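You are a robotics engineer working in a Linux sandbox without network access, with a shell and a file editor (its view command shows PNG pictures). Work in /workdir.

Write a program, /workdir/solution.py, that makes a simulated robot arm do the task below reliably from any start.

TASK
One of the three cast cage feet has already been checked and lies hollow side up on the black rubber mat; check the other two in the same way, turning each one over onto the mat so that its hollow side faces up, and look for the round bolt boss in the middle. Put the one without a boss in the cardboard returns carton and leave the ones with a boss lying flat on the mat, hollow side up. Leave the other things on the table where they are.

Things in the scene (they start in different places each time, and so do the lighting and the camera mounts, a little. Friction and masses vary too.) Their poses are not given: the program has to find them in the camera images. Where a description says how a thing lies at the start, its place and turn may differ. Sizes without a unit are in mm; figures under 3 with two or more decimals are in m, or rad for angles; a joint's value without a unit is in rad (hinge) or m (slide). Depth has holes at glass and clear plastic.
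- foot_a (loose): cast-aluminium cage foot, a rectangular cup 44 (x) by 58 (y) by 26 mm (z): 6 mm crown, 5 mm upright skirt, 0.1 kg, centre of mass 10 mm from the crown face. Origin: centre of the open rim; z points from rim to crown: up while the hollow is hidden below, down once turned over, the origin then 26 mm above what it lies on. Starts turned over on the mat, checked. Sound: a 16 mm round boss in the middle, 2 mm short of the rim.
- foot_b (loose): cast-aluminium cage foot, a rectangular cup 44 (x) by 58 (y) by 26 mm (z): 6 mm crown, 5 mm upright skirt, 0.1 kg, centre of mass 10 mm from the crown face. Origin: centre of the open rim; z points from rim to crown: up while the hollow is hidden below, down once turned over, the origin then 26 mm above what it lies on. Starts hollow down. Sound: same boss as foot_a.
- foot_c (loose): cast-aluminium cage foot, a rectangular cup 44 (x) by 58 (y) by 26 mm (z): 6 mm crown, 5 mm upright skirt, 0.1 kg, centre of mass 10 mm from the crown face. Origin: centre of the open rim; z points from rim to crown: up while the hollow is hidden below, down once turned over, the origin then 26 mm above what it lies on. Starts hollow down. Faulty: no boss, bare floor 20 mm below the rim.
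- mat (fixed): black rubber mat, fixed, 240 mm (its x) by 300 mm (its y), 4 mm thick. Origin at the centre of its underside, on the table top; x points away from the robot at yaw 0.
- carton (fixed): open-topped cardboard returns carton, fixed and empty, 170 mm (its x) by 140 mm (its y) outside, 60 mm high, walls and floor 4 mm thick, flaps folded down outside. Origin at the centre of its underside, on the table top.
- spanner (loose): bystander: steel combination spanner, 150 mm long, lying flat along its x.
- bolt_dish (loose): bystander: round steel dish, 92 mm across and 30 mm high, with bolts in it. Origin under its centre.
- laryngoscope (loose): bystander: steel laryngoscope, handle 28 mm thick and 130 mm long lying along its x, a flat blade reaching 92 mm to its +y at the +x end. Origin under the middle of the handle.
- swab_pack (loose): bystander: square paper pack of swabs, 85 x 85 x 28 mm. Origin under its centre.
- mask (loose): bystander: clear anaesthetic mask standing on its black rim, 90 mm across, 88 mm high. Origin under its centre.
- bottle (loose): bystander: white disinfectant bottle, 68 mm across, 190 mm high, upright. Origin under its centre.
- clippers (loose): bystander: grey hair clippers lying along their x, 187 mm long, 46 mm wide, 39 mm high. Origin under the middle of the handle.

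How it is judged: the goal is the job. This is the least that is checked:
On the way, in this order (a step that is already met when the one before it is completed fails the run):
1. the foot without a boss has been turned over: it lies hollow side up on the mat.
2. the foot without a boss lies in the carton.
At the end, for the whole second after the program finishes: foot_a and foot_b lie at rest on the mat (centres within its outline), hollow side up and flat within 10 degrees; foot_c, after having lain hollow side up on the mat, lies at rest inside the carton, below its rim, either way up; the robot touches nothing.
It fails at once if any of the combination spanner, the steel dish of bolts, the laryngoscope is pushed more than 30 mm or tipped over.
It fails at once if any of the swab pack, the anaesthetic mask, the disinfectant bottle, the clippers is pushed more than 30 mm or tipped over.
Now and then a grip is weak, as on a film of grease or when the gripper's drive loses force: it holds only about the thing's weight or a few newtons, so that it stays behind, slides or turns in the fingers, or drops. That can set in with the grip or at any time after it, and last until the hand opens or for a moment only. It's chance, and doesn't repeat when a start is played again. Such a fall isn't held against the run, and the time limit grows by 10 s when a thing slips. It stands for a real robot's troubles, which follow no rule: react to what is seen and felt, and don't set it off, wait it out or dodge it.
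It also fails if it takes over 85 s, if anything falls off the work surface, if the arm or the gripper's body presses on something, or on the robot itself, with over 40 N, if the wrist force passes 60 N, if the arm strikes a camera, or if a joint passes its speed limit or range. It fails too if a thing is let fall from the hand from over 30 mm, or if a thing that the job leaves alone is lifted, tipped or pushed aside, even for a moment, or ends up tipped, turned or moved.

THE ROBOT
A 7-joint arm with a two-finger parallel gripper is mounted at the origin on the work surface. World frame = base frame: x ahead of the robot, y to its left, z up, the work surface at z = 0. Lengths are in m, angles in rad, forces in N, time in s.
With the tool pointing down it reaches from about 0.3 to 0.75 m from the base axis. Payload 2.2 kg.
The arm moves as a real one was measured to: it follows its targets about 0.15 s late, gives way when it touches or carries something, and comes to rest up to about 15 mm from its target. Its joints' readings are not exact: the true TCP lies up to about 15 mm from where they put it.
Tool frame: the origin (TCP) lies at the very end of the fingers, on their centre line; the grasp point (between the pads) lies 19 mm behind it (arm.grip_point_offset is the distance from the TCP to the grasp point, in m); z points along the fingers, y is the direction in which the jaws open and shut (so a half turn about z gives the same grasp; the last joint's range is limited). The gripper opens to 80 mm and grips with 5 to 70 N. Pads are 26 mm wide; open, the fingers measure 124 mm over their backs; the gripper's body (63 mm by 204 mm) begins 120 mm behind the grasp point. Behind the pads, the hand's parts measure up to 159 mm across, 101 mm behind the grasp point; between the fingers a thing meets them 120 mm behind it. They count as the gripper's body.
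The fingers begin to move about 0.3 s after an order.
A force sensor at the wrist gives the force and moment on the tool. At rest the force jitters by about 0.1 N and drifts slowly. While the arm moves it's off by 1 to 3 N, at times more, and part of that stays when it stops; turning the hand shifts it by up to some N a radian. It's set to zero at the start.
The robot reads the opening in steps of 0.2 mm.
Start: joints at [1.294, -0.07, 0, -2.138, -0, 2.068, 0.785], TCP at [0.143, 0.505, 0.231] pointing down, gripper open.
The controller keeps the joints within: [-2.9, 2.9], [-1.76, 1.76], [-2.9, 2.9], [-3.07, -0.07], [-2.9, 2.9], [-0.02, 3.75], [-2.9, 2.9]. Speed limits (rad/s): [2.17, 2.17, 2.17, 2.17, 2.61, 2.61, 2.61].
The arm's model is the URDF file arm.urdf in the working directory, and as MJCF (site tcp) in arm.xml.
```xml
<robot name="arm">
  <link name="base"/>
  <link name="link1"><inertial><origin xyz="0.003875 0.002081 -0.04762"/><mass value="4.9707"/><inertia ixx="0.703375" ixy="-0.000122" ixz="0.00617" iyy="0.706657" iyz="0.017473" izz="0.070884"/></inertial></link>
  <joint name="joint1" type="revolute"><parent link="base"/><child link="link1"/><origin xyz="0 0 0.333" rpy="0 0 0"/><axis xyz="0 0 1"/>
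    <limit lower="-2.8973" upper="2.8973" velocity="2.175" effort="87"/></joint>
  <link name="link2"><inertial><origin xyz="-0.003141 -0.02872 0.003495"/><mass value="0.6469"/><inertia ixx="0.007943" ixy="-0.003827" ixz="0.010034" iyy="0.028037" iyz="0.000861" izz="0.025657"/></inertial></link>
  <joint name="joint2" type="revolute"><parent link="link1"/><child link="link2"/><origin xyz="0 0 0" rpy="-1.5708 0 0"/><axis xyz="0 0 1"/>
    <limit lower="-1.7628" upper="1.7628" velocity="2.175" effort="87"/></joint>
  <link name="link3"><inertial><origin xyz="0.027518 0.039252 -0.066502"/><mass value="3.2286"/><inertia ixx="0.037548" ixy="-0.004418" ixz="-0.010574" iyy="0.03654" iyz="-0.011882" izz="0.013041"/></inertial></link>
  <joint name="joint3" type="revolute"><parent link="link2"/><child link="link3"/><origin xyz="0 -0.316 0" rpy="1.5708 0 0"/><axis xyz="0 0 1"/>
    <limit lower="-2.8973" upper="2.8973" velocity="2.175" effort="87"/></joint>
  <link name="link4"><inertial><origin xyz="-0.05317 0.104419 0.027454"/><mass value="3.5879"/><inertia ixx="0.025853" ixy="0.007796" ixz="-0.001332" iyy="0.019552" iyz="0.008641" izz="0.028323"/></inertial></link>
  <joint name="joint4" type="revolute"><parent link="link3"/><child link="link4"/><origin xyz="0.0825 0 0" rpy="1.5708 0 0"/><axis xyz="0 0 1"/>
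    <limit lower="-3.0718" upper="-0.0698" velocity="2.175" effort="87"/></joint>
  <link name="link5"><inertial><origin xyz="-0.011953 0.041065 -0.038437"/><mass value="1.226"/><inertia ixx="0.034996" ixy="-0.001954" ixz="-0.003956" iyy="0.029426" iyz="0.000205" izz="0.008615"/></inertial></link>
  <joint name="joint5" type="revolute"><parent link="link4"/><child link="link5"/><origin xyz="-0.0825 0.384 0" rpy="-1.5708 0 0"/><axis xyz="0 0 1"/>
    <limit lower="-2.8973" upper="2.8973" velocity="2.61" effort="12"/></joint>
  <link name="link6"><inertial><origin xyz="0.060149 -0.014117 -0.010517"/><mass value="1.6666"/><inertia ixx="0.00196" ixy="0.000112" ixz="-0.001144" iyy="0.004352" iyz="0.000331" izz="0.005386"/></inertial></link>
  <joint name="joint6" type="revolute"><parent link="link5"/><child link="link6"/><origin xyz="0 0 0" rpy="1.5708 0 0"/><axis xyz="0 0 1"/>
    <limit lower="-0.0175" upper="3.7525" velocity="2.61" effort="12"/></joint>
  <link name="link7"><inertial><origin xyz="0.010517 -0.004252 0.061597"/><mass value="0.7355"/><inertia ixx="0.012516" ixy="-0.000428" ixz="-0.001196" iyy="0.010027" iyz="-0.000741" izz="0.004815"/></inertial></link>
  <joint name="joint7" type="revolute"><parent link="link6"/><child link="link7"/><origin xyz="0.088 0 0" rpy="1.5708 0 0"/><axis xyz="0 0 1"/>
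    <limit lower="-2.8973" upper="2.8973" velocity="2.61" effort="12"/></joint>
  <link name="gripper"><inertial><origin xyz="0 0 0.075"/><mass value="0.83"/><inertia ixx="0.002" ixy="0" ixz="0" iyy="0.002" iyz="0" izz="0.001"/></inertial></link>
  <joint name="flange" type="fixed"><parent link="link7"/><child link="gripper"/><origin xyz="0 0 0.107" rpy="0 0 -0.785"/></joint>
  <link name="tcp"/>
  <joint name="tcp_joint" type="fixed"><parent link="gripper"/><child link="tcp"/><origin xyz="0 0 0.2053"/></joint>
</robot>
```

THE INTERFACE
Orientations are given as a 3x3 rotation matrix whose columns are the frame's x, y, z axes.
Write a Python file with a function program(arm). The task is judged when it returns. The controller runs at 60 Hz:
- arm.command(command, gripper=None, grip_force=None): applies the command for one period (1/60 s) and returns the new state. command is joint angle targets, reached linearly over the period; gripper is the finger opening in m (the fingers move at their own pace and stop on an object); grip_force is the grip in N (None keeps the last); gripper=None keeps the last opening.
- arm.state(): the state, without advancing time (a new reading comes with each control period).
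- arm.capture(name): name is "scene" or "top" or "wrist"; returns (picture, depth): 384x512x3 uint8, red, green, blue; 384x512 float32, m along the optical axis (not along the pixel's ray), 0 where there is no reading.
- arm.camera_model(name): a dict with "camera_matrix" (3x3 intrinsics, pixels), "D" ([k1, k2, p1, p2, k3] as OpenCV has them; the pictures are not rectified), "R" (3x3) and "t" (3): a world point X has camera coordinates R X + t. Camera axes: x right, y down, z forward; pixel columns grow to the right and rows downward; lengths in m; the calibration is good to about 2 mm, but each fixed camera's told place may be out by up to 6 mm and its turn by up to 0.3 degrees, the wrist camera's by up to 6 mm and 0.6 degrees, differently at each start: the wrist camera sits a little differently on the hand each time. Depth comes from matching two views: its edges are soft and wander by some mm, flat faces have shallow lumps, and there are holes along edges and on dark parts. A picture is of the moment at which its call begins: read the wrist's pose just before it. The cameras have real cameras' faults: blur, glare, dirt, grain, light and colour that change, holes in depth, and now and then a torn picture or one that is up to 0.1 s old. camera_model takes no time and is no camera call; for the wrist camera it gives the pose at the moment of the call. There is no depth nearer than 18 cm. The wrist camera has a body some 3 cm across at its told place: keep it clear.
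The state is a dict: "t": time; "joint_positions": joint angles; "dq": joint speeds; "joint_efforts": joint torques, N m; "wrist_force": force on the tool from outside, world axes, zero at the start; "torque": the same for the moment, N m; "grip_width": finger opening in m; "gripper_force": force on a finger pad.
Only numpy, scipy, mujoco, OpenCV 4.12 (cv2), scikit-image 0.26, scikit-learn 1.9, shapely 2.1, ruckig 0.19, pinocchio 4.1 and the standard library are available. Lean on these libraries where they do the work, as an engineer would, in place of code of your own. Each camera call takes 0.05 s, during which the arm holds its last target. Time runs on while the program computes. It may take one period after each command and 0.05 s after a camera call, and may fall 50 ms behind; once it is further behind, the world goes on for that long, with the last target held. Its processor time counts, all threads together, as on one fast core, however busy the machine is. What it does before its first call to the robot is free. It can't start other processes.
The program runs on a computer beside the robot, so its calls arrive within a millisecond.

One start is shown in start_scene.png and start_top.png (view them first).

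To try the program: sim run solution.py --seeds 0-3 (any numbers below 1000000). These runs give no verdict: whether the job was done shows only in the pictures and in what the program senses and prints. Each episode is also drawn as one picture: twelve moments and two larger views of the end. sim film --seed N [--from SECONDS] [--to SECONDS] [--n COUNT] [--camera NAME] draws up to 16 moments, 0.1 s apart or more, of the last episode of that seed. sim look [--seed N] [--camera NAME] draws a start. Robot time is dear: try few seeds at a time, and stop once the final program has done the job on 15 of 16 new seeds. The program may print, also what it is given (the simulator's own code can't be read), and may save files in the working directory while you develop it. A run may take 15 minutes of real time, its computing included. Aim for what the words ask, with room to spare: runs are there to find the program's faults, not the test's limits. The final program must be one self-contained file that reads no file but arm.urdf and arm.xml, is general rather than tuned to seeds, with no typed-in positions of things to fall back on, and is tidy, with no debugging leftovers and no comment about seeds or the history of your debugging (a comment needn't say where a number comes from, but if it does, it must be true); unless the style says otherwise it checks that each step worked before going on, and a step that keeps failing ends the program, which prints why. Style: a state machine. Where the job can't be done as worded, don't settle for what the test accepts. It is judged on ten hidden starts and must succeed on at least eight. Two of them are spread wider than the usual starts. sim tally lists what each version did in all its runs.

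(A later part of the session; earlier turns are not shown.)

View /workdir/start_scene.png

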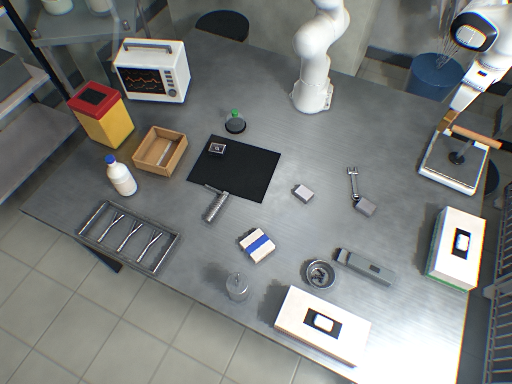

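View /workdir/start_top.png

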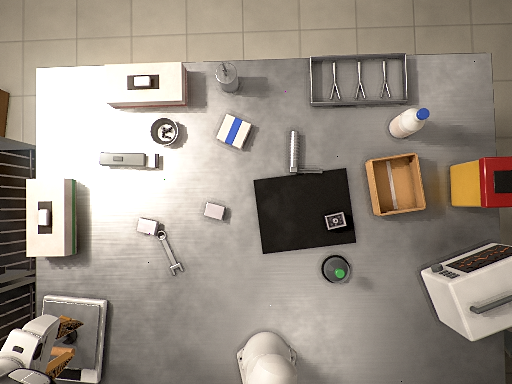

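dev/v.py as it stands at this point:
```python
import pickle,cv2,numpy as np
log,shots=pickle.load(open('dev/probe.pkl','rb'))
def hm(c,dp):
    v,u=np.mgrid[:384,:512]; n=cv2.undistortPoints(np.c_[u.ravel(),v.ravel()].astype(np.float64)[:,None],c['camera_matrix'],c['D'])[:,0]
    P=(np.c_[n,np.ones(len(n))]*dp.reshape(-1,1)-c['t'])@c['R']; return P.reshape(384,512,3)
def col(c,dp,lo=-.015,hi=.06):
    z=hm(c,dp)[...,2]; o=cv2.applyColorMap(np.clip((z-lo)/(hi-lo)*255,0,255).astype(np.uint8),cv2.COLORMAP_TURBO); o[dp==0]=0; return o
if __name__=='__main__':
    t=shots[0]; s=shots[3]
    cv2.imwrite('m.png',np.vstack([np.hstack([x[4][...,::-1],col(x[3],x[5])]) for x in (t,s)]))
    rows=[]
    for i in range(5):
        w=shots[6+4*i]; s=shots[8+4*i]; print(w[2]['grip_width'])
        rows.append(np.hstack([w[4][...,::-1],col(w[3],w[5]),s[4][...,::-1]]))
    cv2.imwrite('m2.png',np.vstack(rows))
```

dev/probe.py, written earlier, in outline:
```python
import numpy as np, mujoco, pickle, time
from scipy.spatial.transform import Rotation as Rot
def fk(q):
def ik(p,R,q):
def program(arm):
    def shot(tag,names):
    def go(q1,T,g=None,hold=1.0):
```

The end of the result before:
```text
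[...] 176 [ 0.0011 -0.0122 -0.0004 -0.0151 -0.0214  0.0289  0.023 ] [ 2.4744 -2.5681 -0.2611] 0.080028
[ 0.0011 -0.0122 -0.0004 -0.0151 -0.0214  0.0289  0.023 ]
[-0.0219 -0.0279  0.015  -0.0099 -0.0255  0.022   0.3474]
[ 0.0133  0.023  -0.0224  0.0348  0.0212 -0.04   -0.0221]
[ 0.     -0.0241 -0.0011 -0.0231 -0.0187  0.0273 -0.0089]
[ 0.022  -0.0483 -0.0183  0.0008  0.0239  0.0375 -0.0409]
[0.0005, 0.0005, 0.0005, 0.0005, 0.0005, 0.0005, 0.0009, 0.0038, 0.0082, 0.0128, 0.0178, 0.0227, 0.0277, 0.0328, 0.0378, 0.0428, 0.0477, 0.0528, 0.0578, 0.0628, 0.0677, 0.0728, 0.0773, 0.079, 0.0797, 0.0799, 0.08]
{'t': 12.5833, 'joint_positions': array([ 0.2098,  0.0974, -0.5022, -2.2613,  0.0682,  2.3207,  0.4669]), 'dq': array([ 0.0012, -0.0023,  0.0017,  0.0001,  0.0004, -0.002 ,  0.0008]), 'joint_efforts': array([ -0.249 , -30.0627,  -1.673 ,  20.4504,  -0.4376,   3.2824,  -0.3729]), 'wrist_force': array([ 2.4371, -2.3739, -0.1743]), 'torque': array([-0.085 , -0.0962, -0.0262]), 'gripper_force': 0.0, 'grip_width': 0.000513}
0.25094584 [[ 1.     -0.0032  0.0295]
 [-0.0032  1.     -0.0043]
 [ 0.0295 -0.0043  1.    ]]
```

```bash
cd /workdir; cat > dev/b.py <<'E'
import sys; sys.path.insert(0,'dev')
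from v import *; from probe import *
np.set_printoptions(precision=3,suppress=True,linewidth=170)
C=np.clip(np.array([l[0] for l in log]),-2.9,3.75);C[:,6]=np.clip(C[:,6],-2.9,2.9);Q=np.array([l[1]['joint_positions'] for l in log]);V=np.array([l[1]['dq'] for l in log]);T=np.array([l[1]['joint_efforts'] for l in log])
from scipy.signal import savgol_filter as sg
A=sg(Q,9,3,deriv=2,delta=1/60,axis=0);Vs=sg(Q,7,3,deriv=1,delta=1/60,axis=0)
Js=[];In=[]
for q,v,a in zip(Q,Vs,A):
    fk(q);mujoco.mj_comPos(m,d);J=np.zeros((6,7));p=d.site_xpos[0]-d.site_xmat[0].reshape(3,3)[:,2]*.2053
    mujoco.mj_jac(m,d,J[:3],J[3:],p,8);Js.append(J)
    d.qvel[:]=0;d.qacc[:]=0;mujoco.mj_inverse(m,d);g=d.qfrc_bias.copy()
    d.qvel[:]=v;d.qacc[:]=a;mujoco.mj_inverse(m,d);In.append(d.qfrc_inverse+d.qfrc_constraint-g)
Js=np.array(Js);In=np.array(In)
# simple per joint fit
for j in range(7):
    k=abs(Vs[:,j])>.05; X=np.c_[Vs[k,j],np.sign(Vs[k,j]),A[k,j]]; y=(C-Q)[k,j]; b=np.linalg.lstsq(X,y,rcond=None)[0]; print(j,b,(y-X@b).std())
for dl in range(0,6):
    E=np.roll(C,dl,0)-Q; X=[];Y=[]
    for i in range(10,len(Q)):
        Jt=Js[i][:3].T@Js[i][:3];Jr=Js[i][3:].T@Js[i][3:]
        M=np.c_[Jr@E[i],np.diag(E[i]),-np.diag(Vs[i]),-Jt@Vs[i],-Jr@Vs[i],-np.diag(np.sign(Vs[i]))]
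        k=abs(Vs[i])>.04; X.append(M[k]);Y.append((In[i]-400*Jt@E[i])[k])
    X=np.vstack(X);Y=np.concatenate(Y);b=np.linalg.lstsq(X,Y,rcond=None)[0];print(dl,(Y-X@b).std(),b)
E
python dev/b.py
```

```text
0 [ 0.241 -0.01   0.016] 0.01746121730321816
1 [0.184 0.041 0.016] 0.011302167014085547
2 [ 0.213 -0.004  0.014] 0.01639821026748751
3 [0.217 0.009 0.017] 0.019265731789368492
4 [0.174 0.018 0.011] 0.005679324770968685
5 [0.184 0.027 0.007] 0.012740067606125085
6 [0.175 0.027 0.01 ] 0.016768861385900637
0 0.40746658783786355 [ 0.542  5.423 14.814  8.303 -1.696  7.657 15.487  1.267  0.665  2.941  0.914  1.401  1.276  2.74   0.23  49.929  0.049  0.285  1.32   0.478 -0.388  0.187  0.412  0.049]
1 0.37919443327732205 [ 2.433 10.275 15.427 13.695  3.584 10.064 16.528  1.271  1.604  3.088  1.922  2.438  1.507  2.628  0.22  42.1    0.357  0.331  1.302  0.476 -0.303  0.26   0.481  0.068]
2 0.3637432371669005 [ 4.468 16.319 15.704 20.113  8.967 14.188 16.551  2.001  2.619  3.148  2.944  3.351  1.896  2.313  0.317 34.004  0.635  0.38   1.275  0.479 -0.217  0.367  0.526  0.106]
3 0.36081287893633923 [ 6.707 22.997 15.142 27.063 14.1   20.904 15.132  3.6    3.56   3.051  3.847  4.074  2.468  1.783  0.504 25.753  0.889  0.425  1.223  0.482 -0.139  0.519  0.538  0.164]
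4 0.37012958168583027 [ 8.595 28.788 13.585 32.973 18.221 27.616 12.72   5.206  4.156  2.806  4.377  4.486  2.82   1.171  0.635 17.753  1.037  0.451  1.129  0.469 -0.07   0.663  0.517  0.218]
5 0.3899270167764484 [ 7.669 30.49  12.468 34.143 19.667 16.813 11.245  3.863  3.977  2.627  4.115  4.332  1.373  0.783  0.417 11.08   0.802  0.42   0.982  0.42   0.013  0.472  0.456  0.173]
```

```bash
cd /workdir; cat > dev/grab.py <<'E'
import pickle, glob
def program(arm):
    out={'state':arm.state()}
    for n,k in (('top',5),('scene',3),('wrist',3)):
        out[n]=(arm.camera_model(n),[arm.capture(n) for _ in range(k)])
    pickle.dump(out,open('dev/g_%d.pkl'%int(abs(out['top'][0]['t'].sum())*1e6),'wb'))
E
sim run dev/grab.py --seeds 0-11 | grep -c ran; cat > dev/c.py <<'E'
import sys,glob,os; sys.path.insert(0,'dev')
from v import *; from probe import fk
np.set_printoptions(precision=4,suppress=True,linewidth=170)
T=[]
for f in sorted(glob.glob('dev/g_*.pkl'),key=os.path.getmtime):
    g=pickle.load(open(f,'rb')); c,fr=g['wrist']; p,R=fk(g['state']['joint_positions'])
    print(R.T@(-c['R'].T@c['t']-p),(R.T@c['R'].T).ravel(),c['camera_matrix'][[0,0,1],[0,2,2]],g['state']['grip_width'])
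    im,dp=fr[0]; o=cv2.applyColorMap(np.clip((dp-.18)/.05*255,0,255).astype(np.uint8),cv2.COLORMAP_TURBO);o[dp==0]=0
    T.append(cv2.resize(np.vstack([im[180:270,180:420,::-1],o[180:270,180:420]]),None,fx=2,fy=2,interpolation=0))
cv2.imwrite('m.png',np.vstack([np.hstack(T[i:i+4]) for i in (0,4,8)]))
E
python dev/c.py
```

View /workdir/m.png

```text
12
[ 0.0812 -0.0234 -0.186 ] [ 0.0004 -0.9622 -0.2725  1.      0.0004  0.0002 -0.     -0.2725  0.9622] [393.6  255.58 167.1 ] 0.080541
[ 0.0812 -0.0234 -0.186 ] [ 0.0004 -0.9622 -0.2725  1.      0.0004  0.0002 -0.0001 -0.2725  0.9622] [393.6  255.58 167.1 ] 0.080541
[ 0.0812 -0.0234 -0.186 ] [ 0.0004 -0.9622 -0.2725  1.      0.0003  0.0001 -0.     -0.2725  0.9622] [393.6  255.58 167.1 ] 0.080541
[ 0.0812 -0.0234 -0.186 ] [ 0.0004 -0.9622 -0.2725  1.      0.0004  0.0001 -0.     -0.2725  0.9622] [393.6  255.58 167.1 ] 0.080541
[ 0.0812 -0.0234 -0.186 ] [ 0.0004 -0.9622 -0.2725  1.      0.0003  0.0001 -0.     -0.2725  0.9622] [393.6  255.58 167.1 ] 0.080541
[ 0.0812 -0.0234 -0.186 ] [ 0.0004 -0.9622 -0.2725  1.      0.0003  0.0001 -0.     -0.2725  0.9622] [393.6  255.58 167.1 ] 0.080541
[ 0.0812 -0.0234 -0.186 ] [ 0.0004 -0.9622 -0.2725  1.      0.0004  0.0001 -0.     -0.2725  0.9622] [393.6  255.58 167.1 ] 0.080541
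[ 0.0812 -0.0234 -0.186 ] [ 0.0004 -0.9622 -0.2725  1.      0.0004  0.0002 -0.     -0.2725  0.9622] [393.6  255.58 167.1 ] 0.080541
[ 0.0812 -0.0234 -0.186 ] [ 0.0004 -0.9621 -0.2725  1.      0.0004  0.0002 -0.0001 -0.2725  0.9622] [393.6  255.58 167.1 ] 0.080541
[ 0.0812 -0.0234 -0.186 ] [ 0.0004 -0.9621 -0.2725  1.      0.0003  0.0001 -0.     -0.2725  0.9621] [393.6  255.58 167.1 ] 0.080541
[ 0.0812 -0.0234 -0.186 ] [ 0.0004 -0.9622 -0.2725  1.      0.0004  0.0002 -0.0001 -0.2725  0.9622] [393.6  255.58 167.1 ] 0.080541
[ 0.0812 -0.0234 -0.186 ] [ 0.0004 -0.9622 -0.2725  1.      0.0004  0.0002 -0.0001 -0.2725  0.9622] [393.6  255.58 167.1 ] 0.080541
```

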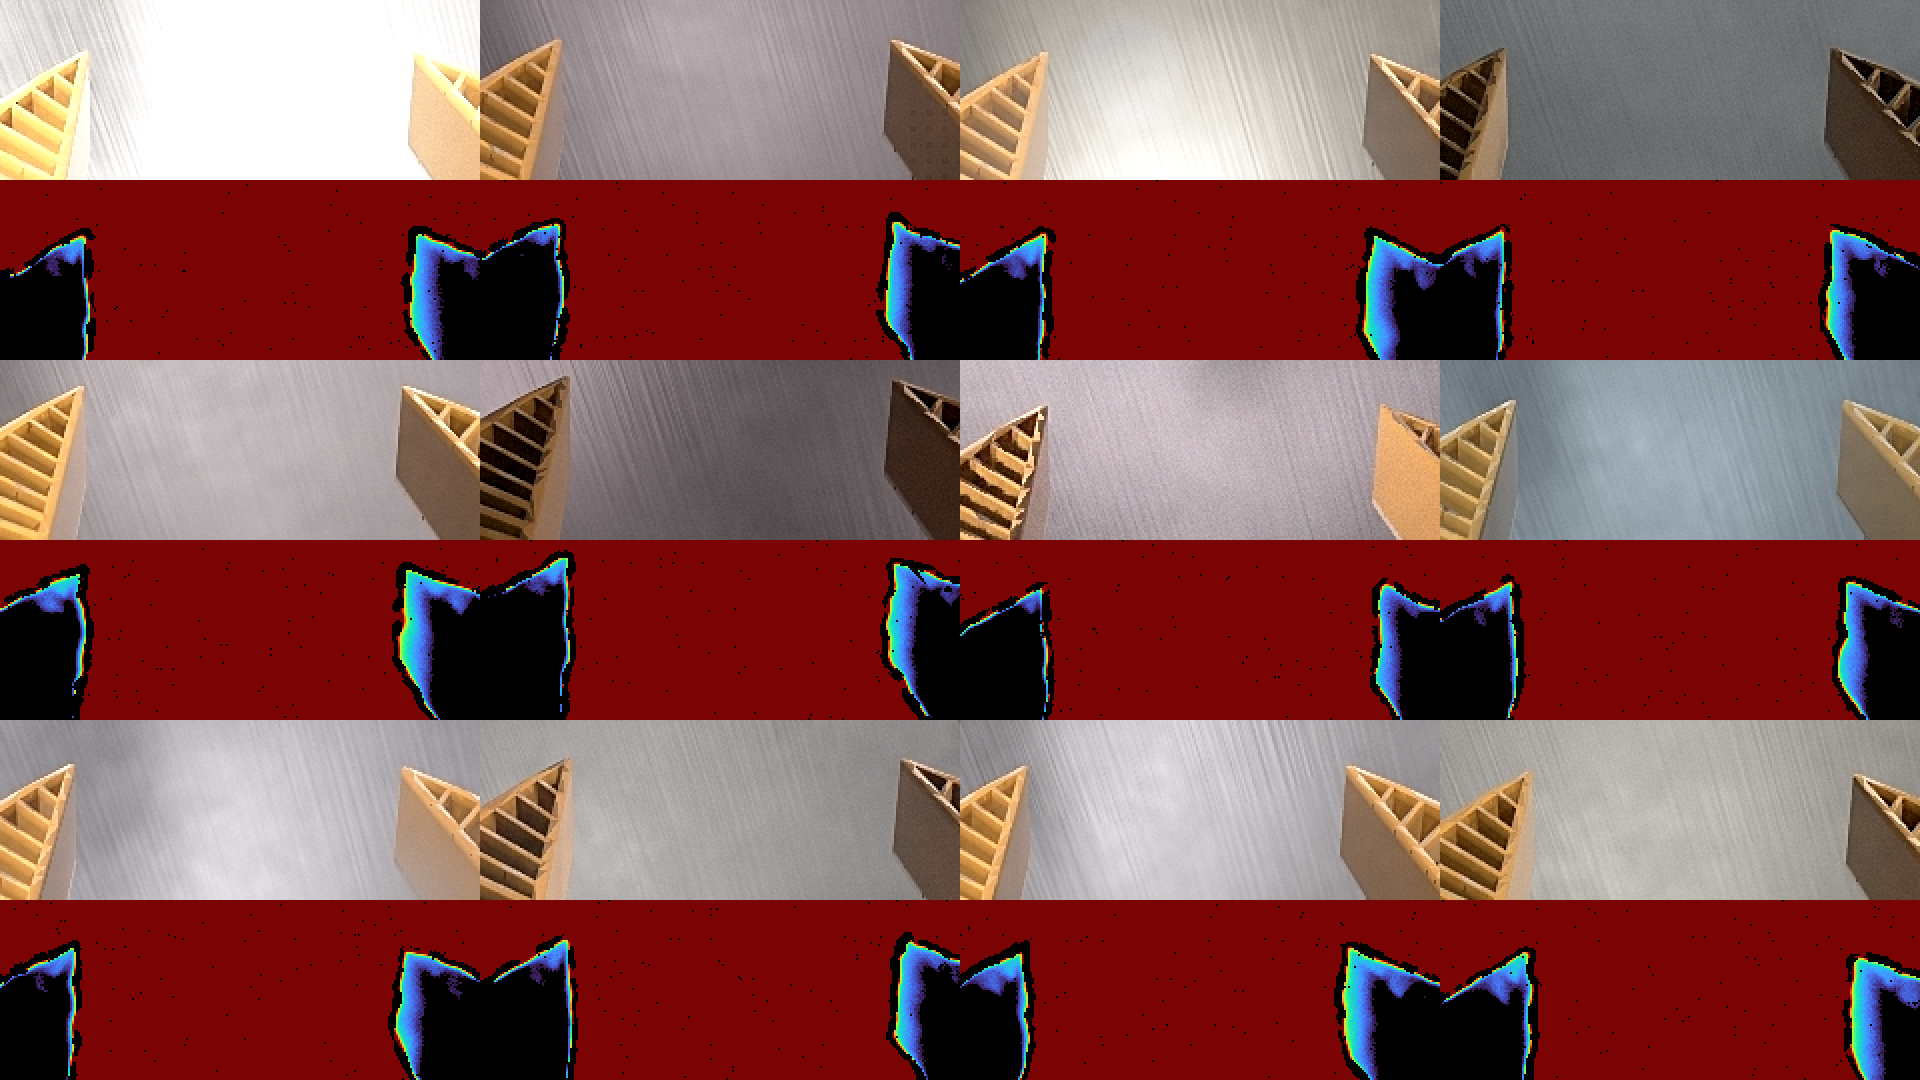

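```bash
cd /workdir; cat > dev/c.py <<'E'
import sys,glob,os; sys.path.insert(0,'dev')
from v import *; from probe import fk
np.set_printoptions(precision=1,suppress=True,linewidth=190)
A=[];allp=[]
for f in sorted(glob.glob('dev/g_*.pkl'),key=os.path.getmtime):
    g=pickle.load(open(f,'rb')); c,fr=g['wrist']; p,R=fk(g['state']['joint_positions'])
    rows=[]
    for im,dp in fr+[(None,np.median([x[1] for x in fr],0))]:
        T=(hm(c,dp)-p)@R*1000; near=(dp>0)&(dp<.215)
        near=cv2.erode(near.astype(np.uint8),np.ones((2,2)))>0
        o=[]
        for sg in (1,-1):
            v,u=np.nonzero(near&(abs(T[...,1]*sg-40)<20)); v0=np.sort(v)[3]; k=v<=v0+2; u0=u[k].mean()
            k=np.hypot(u-u0,v-v0)<12; d0=np.median(dp[v[k],u[k]])
            n=cv2.undistortPoints(np.array([[[u0,v0]]],float),c['camera_matrix'],c['D'])[0,0]
            o+=list(((np.r_[n,1]*d0-c['t'])@c['R']-p)@R*1000)
        rows.append(o)
    rows=np.array(rows); mid=(rows[:,:3]+rows[:,3:])/2; print(rows[-1],mid[-1],mid[:3].std(0)); A.append(mid[-1]); allp.append(rows[-1])
print(np.mean(A,0),np.std(A,0),np.mean(allp,0))
# finger outline on plane x=+13 for the last start
im=fr[0][0].astype(float); cv2.imwrite('m.png',cv2.resize(fr[0][0][...,::-1],None,fx=2,fy=2))
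E
python dev/c.py
```

View /workdir/m.png

```text
[ 10.8  40.8  -9.7  10.2 -40.8 -10.4] [ 10.5  -0.  -10. ] [0.1 0.1 0.2]
[ 14.3  39.4  -9.7  14.  -42.3 -11.1] [ 14.2  -1.4 -10.4] [0.1 0.1 0.1]
[  9.8  40.7  -8.4   9.6 -40.9  -9. ] [ 9.7 -0.1 -8.7] [0.  0.2 0.3]
[ 11.9  35.7 -10.1  11.4 -46.  -10.8] [ 11.7  -5.1 -10.4] [0.1 0.3 0.1]
[ 15.2  40.   -5.4  14.2 -42.7  -6. ] [14.7 -1.4 -5.7] [0.  0.3 0.3]
[ 17.6  41.1  -7.7  18.7 -40.3  -7.4] [18.2  0.4 -7.6] [0.1 0.2 0.2]
[ 14.   41.4 -11.6  13.3 -41.3 -13. ] [ 13.7   0.1 -12.3] [0.  0.1 0.3]
[ 14.   38.2 -10.4  13.2 -42.9 -10.1] [ 13.6  -2.4 -10.2] [0.2 0.2 0.3]
[ 12.   38.8 -11.7  12.6 -42.6 -10. ] [ 12.3  -1.9 -10.8] [0.2 0.1 0.1]
[ 14.1  43.  -10.5  14.1 -39.8  -9.9] [ 14.1   1.6 -10.2] [0.1 0.3 0.3]
[ 11.   35.6  -5.2  10.1 -46.2  -7.6] [10.6 -5.3 -6.4] [0.2 0.2 0.1]
[  8.9  42.4  -7.5   9.2 -40.3  -6.5] [ 9.   1.1 -7. ] [0.2 0.3 0.4]
[12.7 -1.2 -9.2] [2.5 2.1 1.9] [ 12.8  39.8  -9.   12.6 -42.2  -9.3]
```

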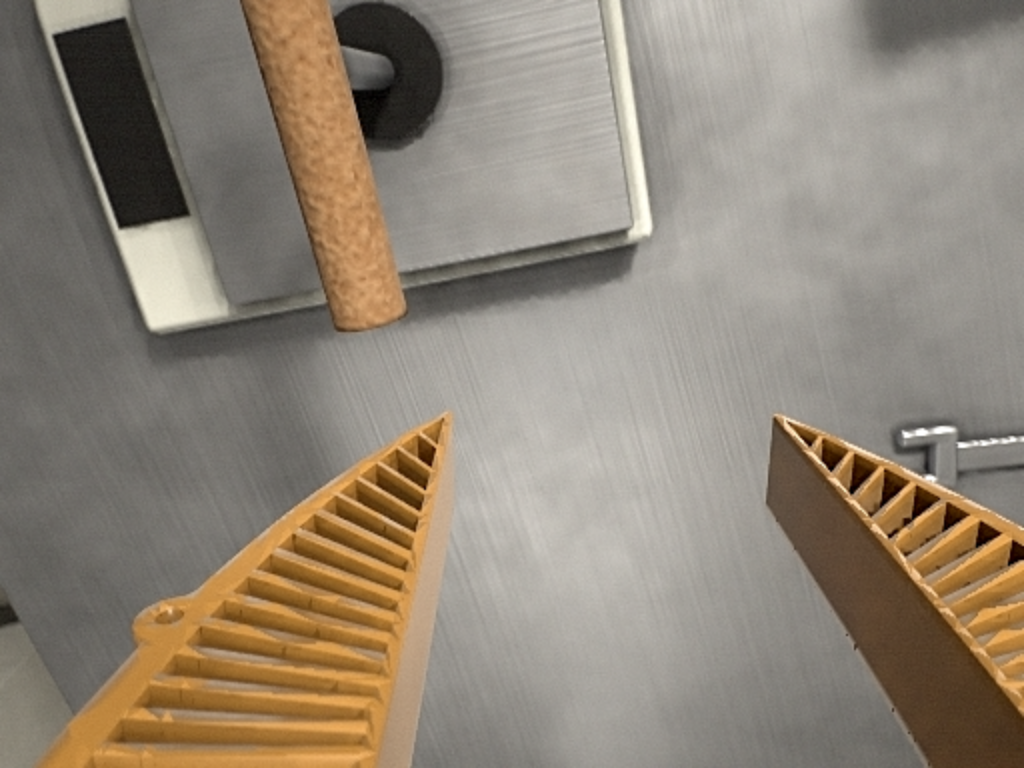

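```bash
cd /workdir; cat > dev/k.py <<'E'
import numpy as np, pinocchio as pin, time
np.set_printoptions(precision=2,suppress=True,linewidth=190)
m=pin.buildModelFromUrdf('arm.urdf');d=m.createData();F=m.getFrameId('tcp')
lo,hi=m.lowerPositionLimit,m.upperPositionLimit
def ori(y,t): return pin.rpy.rpyToMatrix(0,t,y)@np.diag([1.,-1,-1])
REST=np.array([0,0,0,-1.9,0,2.0,0]);W=np.array([0.05,.3,.5,1,.3,1,.05])
def ik(p,R,q,n):
    for i in range(n):
        J=pin.computeFrameJacobian(m,d,q,F,pin.LOCAL_WORLD_ALIGNED);T=d.oMf[F]
        e=np.r_[p-T.translation,pin.log3(R@T.rotation.T)]
        z=-.25*W*(q-REST) if i<n-2 else np.zeros(7)
        q=q+z+J.T@np.linalg.solve(J@J.T+1e-4*np.eye(6),e-J@z)
    return q
q0=np.array([0,-.07,0,-2.138,0,2.068,.785])
for r in(.4,.5,.6,.68):
  for t in(-.785,.785):
    for y in np.radians([-110,-90,-60,-30,0,30,60,90,135,180]):
        q=q0.copy()
        for s in np.linspace(0,1,25): q=ik(np.array([.52+(r-.52)*s,0,.23-.21*s]),ori(y*s,t*s),q,4)
        print(r,t,int(round(np.degrees(y))),q,round(np.minimum(q-lo,hi-q).min(),2))
E
python dev/k.py
```

```text
0.4 -0.785 -110 [ 0.32  0.39  0.06 -2.24 -0.63  1.96  3.53] -0.64
0.4 -0.785 -90 [ 0.28  0.28  0.14 -2.44 -0.89  2.1   3.5 ] -0.6
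0.4 -0.785 -60 [ 0.16  0.11  0.25 -2.72 -1.39  2.32  3.5 ] -0.6
0.4 -0.785 -30 [-1.31 -0.91  1.98 -3.1  -0.07  3.7   2.3 ] -0.03
0.4 -0.785 0 [ 0.01  0.59 -0.01 -3.09 -0.    4.47  0.79] -0.71
0.4 -0.785 30 [ 1.29 -0.94 -1.95 -3.1   0.14  3.7  -0.79] -0.03
0.4 -0.785 60 [-0.19  0.11 -0.22 -2.72  1.39  2.32 -1.93] 0.35
0.4 -0.785 90 [-0.29  0.28 -0.14 -2.44  0.89  2.1  -1.93] 0.63
0.4 -0.785 135 [-0.29  0.51  0.03 -2.03  0.36  1.81 -2.05] 0.85
0.4 -0.785 180 [-0.08  0.61  0.09 -1.83 -0.04  1.66 -2.32] 0.58
0.4 0.785 -110 [-0.36  0.16 -0.07 -2.64  1.19  2.26  1.23] 0.43
0.4 0.785 -90 [-0.38  0.28 -0.05 -2.44  0.87  2.12  1.23] 0.63
0.4 0.785 -60 [-0.33  0.44 -0.01 -2.15  0.51  1.9   1.15] 0.92
0.4 0.785 -30 [-0.18  0.56  0.01 -1.92  0.24  1.73  1.  ] 1.15
0.4 0.785 0 [ 0.01  0.61 -0.01 -1.83  0.01  1.66  0.78] 1.15
0.4 0.785 30 [ 0.21  0.56 -0.03 -1.92 -0.23  1.73  0.56] 1.15
0.4 0.785 60 [ 0.35  0.44 -0.02 -2.15 -0.51  1.91  0.41] 0.92
0.4 0.785 90 [ 0.39  0.28  0.03 -2.44 -0.87  2.12  0.34] 0.63
0.4 0.785 135 [ 0.28  0.04  0.06 -2.83 -1.73  2.44  0.4 ] 0.24
0.4 0.785 180 [ 0.16 -0.06 -0.16 -2.94 -3.14  2.61  0.77] -0.24
0.5 -0.785 -110 [ 0.38  0.59 -0.06 -1.9  -0.59  1.89  3.39] -0.49
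0.5 -0.785 -90 [ 0.33  0.46  0.03 -2.14 -0.86  2.06  3.35] -0.45
0.5 -0.785 -60 [ 0.18  0.28  0.14 -2.46 -1.39  2.32  3.36] -0.46
0.5 -0.785 -30 [-0.08  0.17  0.22 -2.63 -2.13  2.56  3.48] -0.58
0.5 -0.785 0 [-0.    0.5   0.   -2.87  0.    4.15  0.78] -0.4
0.5 -0.785 30 [ 0.06  0.17 -0.2  -2.63  2.13  2.57 -1.91] 0.44
0.5 -0.785 60 [-0.18  0.28 -0.13 -2.46  1.39  2.32 -1.79] 0.62
0.5 -0.785 90 [-0.33  0.46 -0.03 -2.14  0.87  2.06 -1.78] 0.93
0.5 -0.785 135 [-0.33  0.75  0.12 -1.6   0.31  1.66 -1.92] 0.97
0.5 -0.785 180 [-0.08  0.91  0.12 -1.29 -0.07  1.41 -2.31] 0.59
0.5 0.785 -110 [-0.35  0.34  0.   -2.36  1.17  2.27  1.38] 0.71
0.5 0.785 -90 [-0.39  0.46  0.03 -2.14  0.84  2.08  1.37] 0.93
0.5 0.785 -60 [-0.35  0.66  0.07 -1.78  0.48  1.79  1.28] 1.11
0.5 0.785 -30 [-0.2   0.83  0.05 -1.44  0.22  1.53  1.08] 0.93
0.5 0.785 0 [ 0.01  0.91 -0.01 -1.29  0.01  1.42  0.78] 0.86
0.5 0.785 30 [ 0.22  0.83 -0.08 -1.44 -0.2   1.53  0.48] 0.93
0.5 0.785 60 [ 0.38  0.66 -0.1  -1.78 -0.47  1.79  0.27] 1.1
0.5 0.785 90 [ 0.41  0.46 -0.06 -2.15 -0.83  2.09  0.19] 0.93
0.5 0.785 135 [ 0.24  0.21  0.   -2.56 -1.72  2.48  0.26] 0.51
0.5 0.785 180 [-0.12  0.15  0.11 -2.63 -3.13  2.72  0.76] -0.23
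0.6 -0.785 -110 [ 0.42  0.85 -0.18 -1.46 -0.49  1.77  3.21] -0.31
0.6 -0.785 -90 [ 0.39  0.67 -0.09 -1.79 -0.77  2.02  3.17] -0.28
0.6 -0.785 -60 [ 0.22  0.46  0.04 -2.16 -1.31  2.34  3.19] -0.29
0.6 -0.785 -30 [-0.1   0.36  0.2  -2.34 -2.03  2.61  3.29] -0.4
0.6 -0.785 0 [-0.02  0.54  0.03 -2.6   0.01  3.92  0.77] -0.17
0.6 -0.785 30 [ 0.09  0.36 -0.18 -2.34  2.03  2.61 -1.72] 0.73
0.6 -0.785 60 [-0.21  0.46 -0.05 -2.16  1.32  2.34 -1.62] 0.91
0.6 -0.785 90 [-0.38  0.67  0.07 -1.79  0.78  2.01 -1.61] 1.1
0.6 -0.785 135 [-0.32  1.15  0.21 -0.89  0.24  1.37 -1.77] 0.61
0.6 -0.785 180 [-0.05  1.09  0.1  -0.96 -0.07  1.26 -2.31] 0.58
0.6 0.785 -110 [-0.37  0.52  0.09 -2.06  1.08  2.27  1.55] 1.01
0.6 0.785 -90 [-0.42  0.67  0.12 -1.79  0.76  2.03  1.55] 1.09
0.6 0.785 -60 [-0.37  0.95  0.15 -1.26  0.41  1.62  1.45] 0.81
0.6 0.785 -30 [-0.2   1.42  0.18 -0.37  0.13  1.06  1.23] 0.3
0.6 0.785 0 [-0.    1.9  -0.    0.53  0.    0.59  0.79] -0.6
0.6 0.785 30 [ 0.2   1.42 -0.19 -0.37 -0.12  1.06  0.34] 0.3
0.6 0.785 60 [ 0.38  0.95 -0.18 -1.26 -0.39  1.62  0.11] 0.81
0.6 0.785 90 [ 0.44  0.67 -0.15 -1.79 -0.74  2.04  0.01] 1.09
0.6 0.785 135 [ 0.25  0.39 -0.06 -2.28 -1.62  2.54  0.09] 0.8
0.6 0.785 180 [-0.4   0.37  0.36 -2.3  -2.99  2.84  0.5 ] -0.09
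0.68 -0.785 -110 [ 0.39  1.2  -0.26 -0.84 -0.39  1.55  3.03] -0.13
0.68 -0.785 -90 [ 0.42  0.88 -0.19 -1.43 -0.66  1.95  3.  ] -0.11
0.68 -0.785 -60 [ 0.28  0.62 -0.06 -1.89 -1.19  2.36  3.02] -0.12
0.68 -0.785 -30 [-0.02  0.51  0.09 -2.09 -1.9   2.68  3.13] -0.23
0.68 -0.785 0 [-0.03  0.62  0.04 -2.35  0.02  3.76  0.75] -0.0
0.68 -0.785 30 [ 0.02  0.51 -0.1  -2.09  1.9   2.68 -1.56] 0.98
0.68 -0.785 60 [-0.26  0.62  0.04 -1.89  1.2   2.35 -1.45] 1.14
0.68 -0.785 90 [-0.41  0.88  0.16 -1.42  0.67  1.95 -1.44] 0.88
0.68 -0.785 135 [-0.43  1.08  0.34 -1.08  0.13  1.47 -1.7 ] 0.69
0.68 -0.785 180 [ 0.01  2.1   0.03  0.28  0.04  1.04 -2.34] -0.35
0.68 0.785 -110 [-0.39  0.7   0.15 -1.77  0.96  2.26  1.72] 1.07
0.68 0.785 -90 [-0.43  0.88  0.19 -1.43  0.65  1.96  1.71] 0.88
0.68 0.785 -60 [-0.41  1.17  0.33 -0.89  0.24  1.5   1.6 ] 0.59
0.68 0.785 -30 [-0.34  1.06  0.29 -1.11  0.09  1.41  1.27] 0.71
0.68 0.785 0 [-0.02  2.33 -0.01  1.24  0.03  0.3   0.79] -1.31
0.68 0.785 30 [ 0.15  1.49 -0.24 -0.17 -0.06  0.95  0.28] 0.1
0.68 0.785 60 [ 0.41  1.2  -0.34 -0.85 -0.23  1.48 -0.04] 0.56
0.68 0.785 90 [ 0.45  0.89 -0.22 -1.43 -0.63  1.96 -0.15] 0.88
0.68 0.785 135 [ 0.27  0.55 -0.13 -2.03 -1.47  2.58 -0.09] 1.05
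0.68 0.785 180 [-0.48  0.57  0.42 -2.02 -2.76  2.94  0.17] 0.14
```

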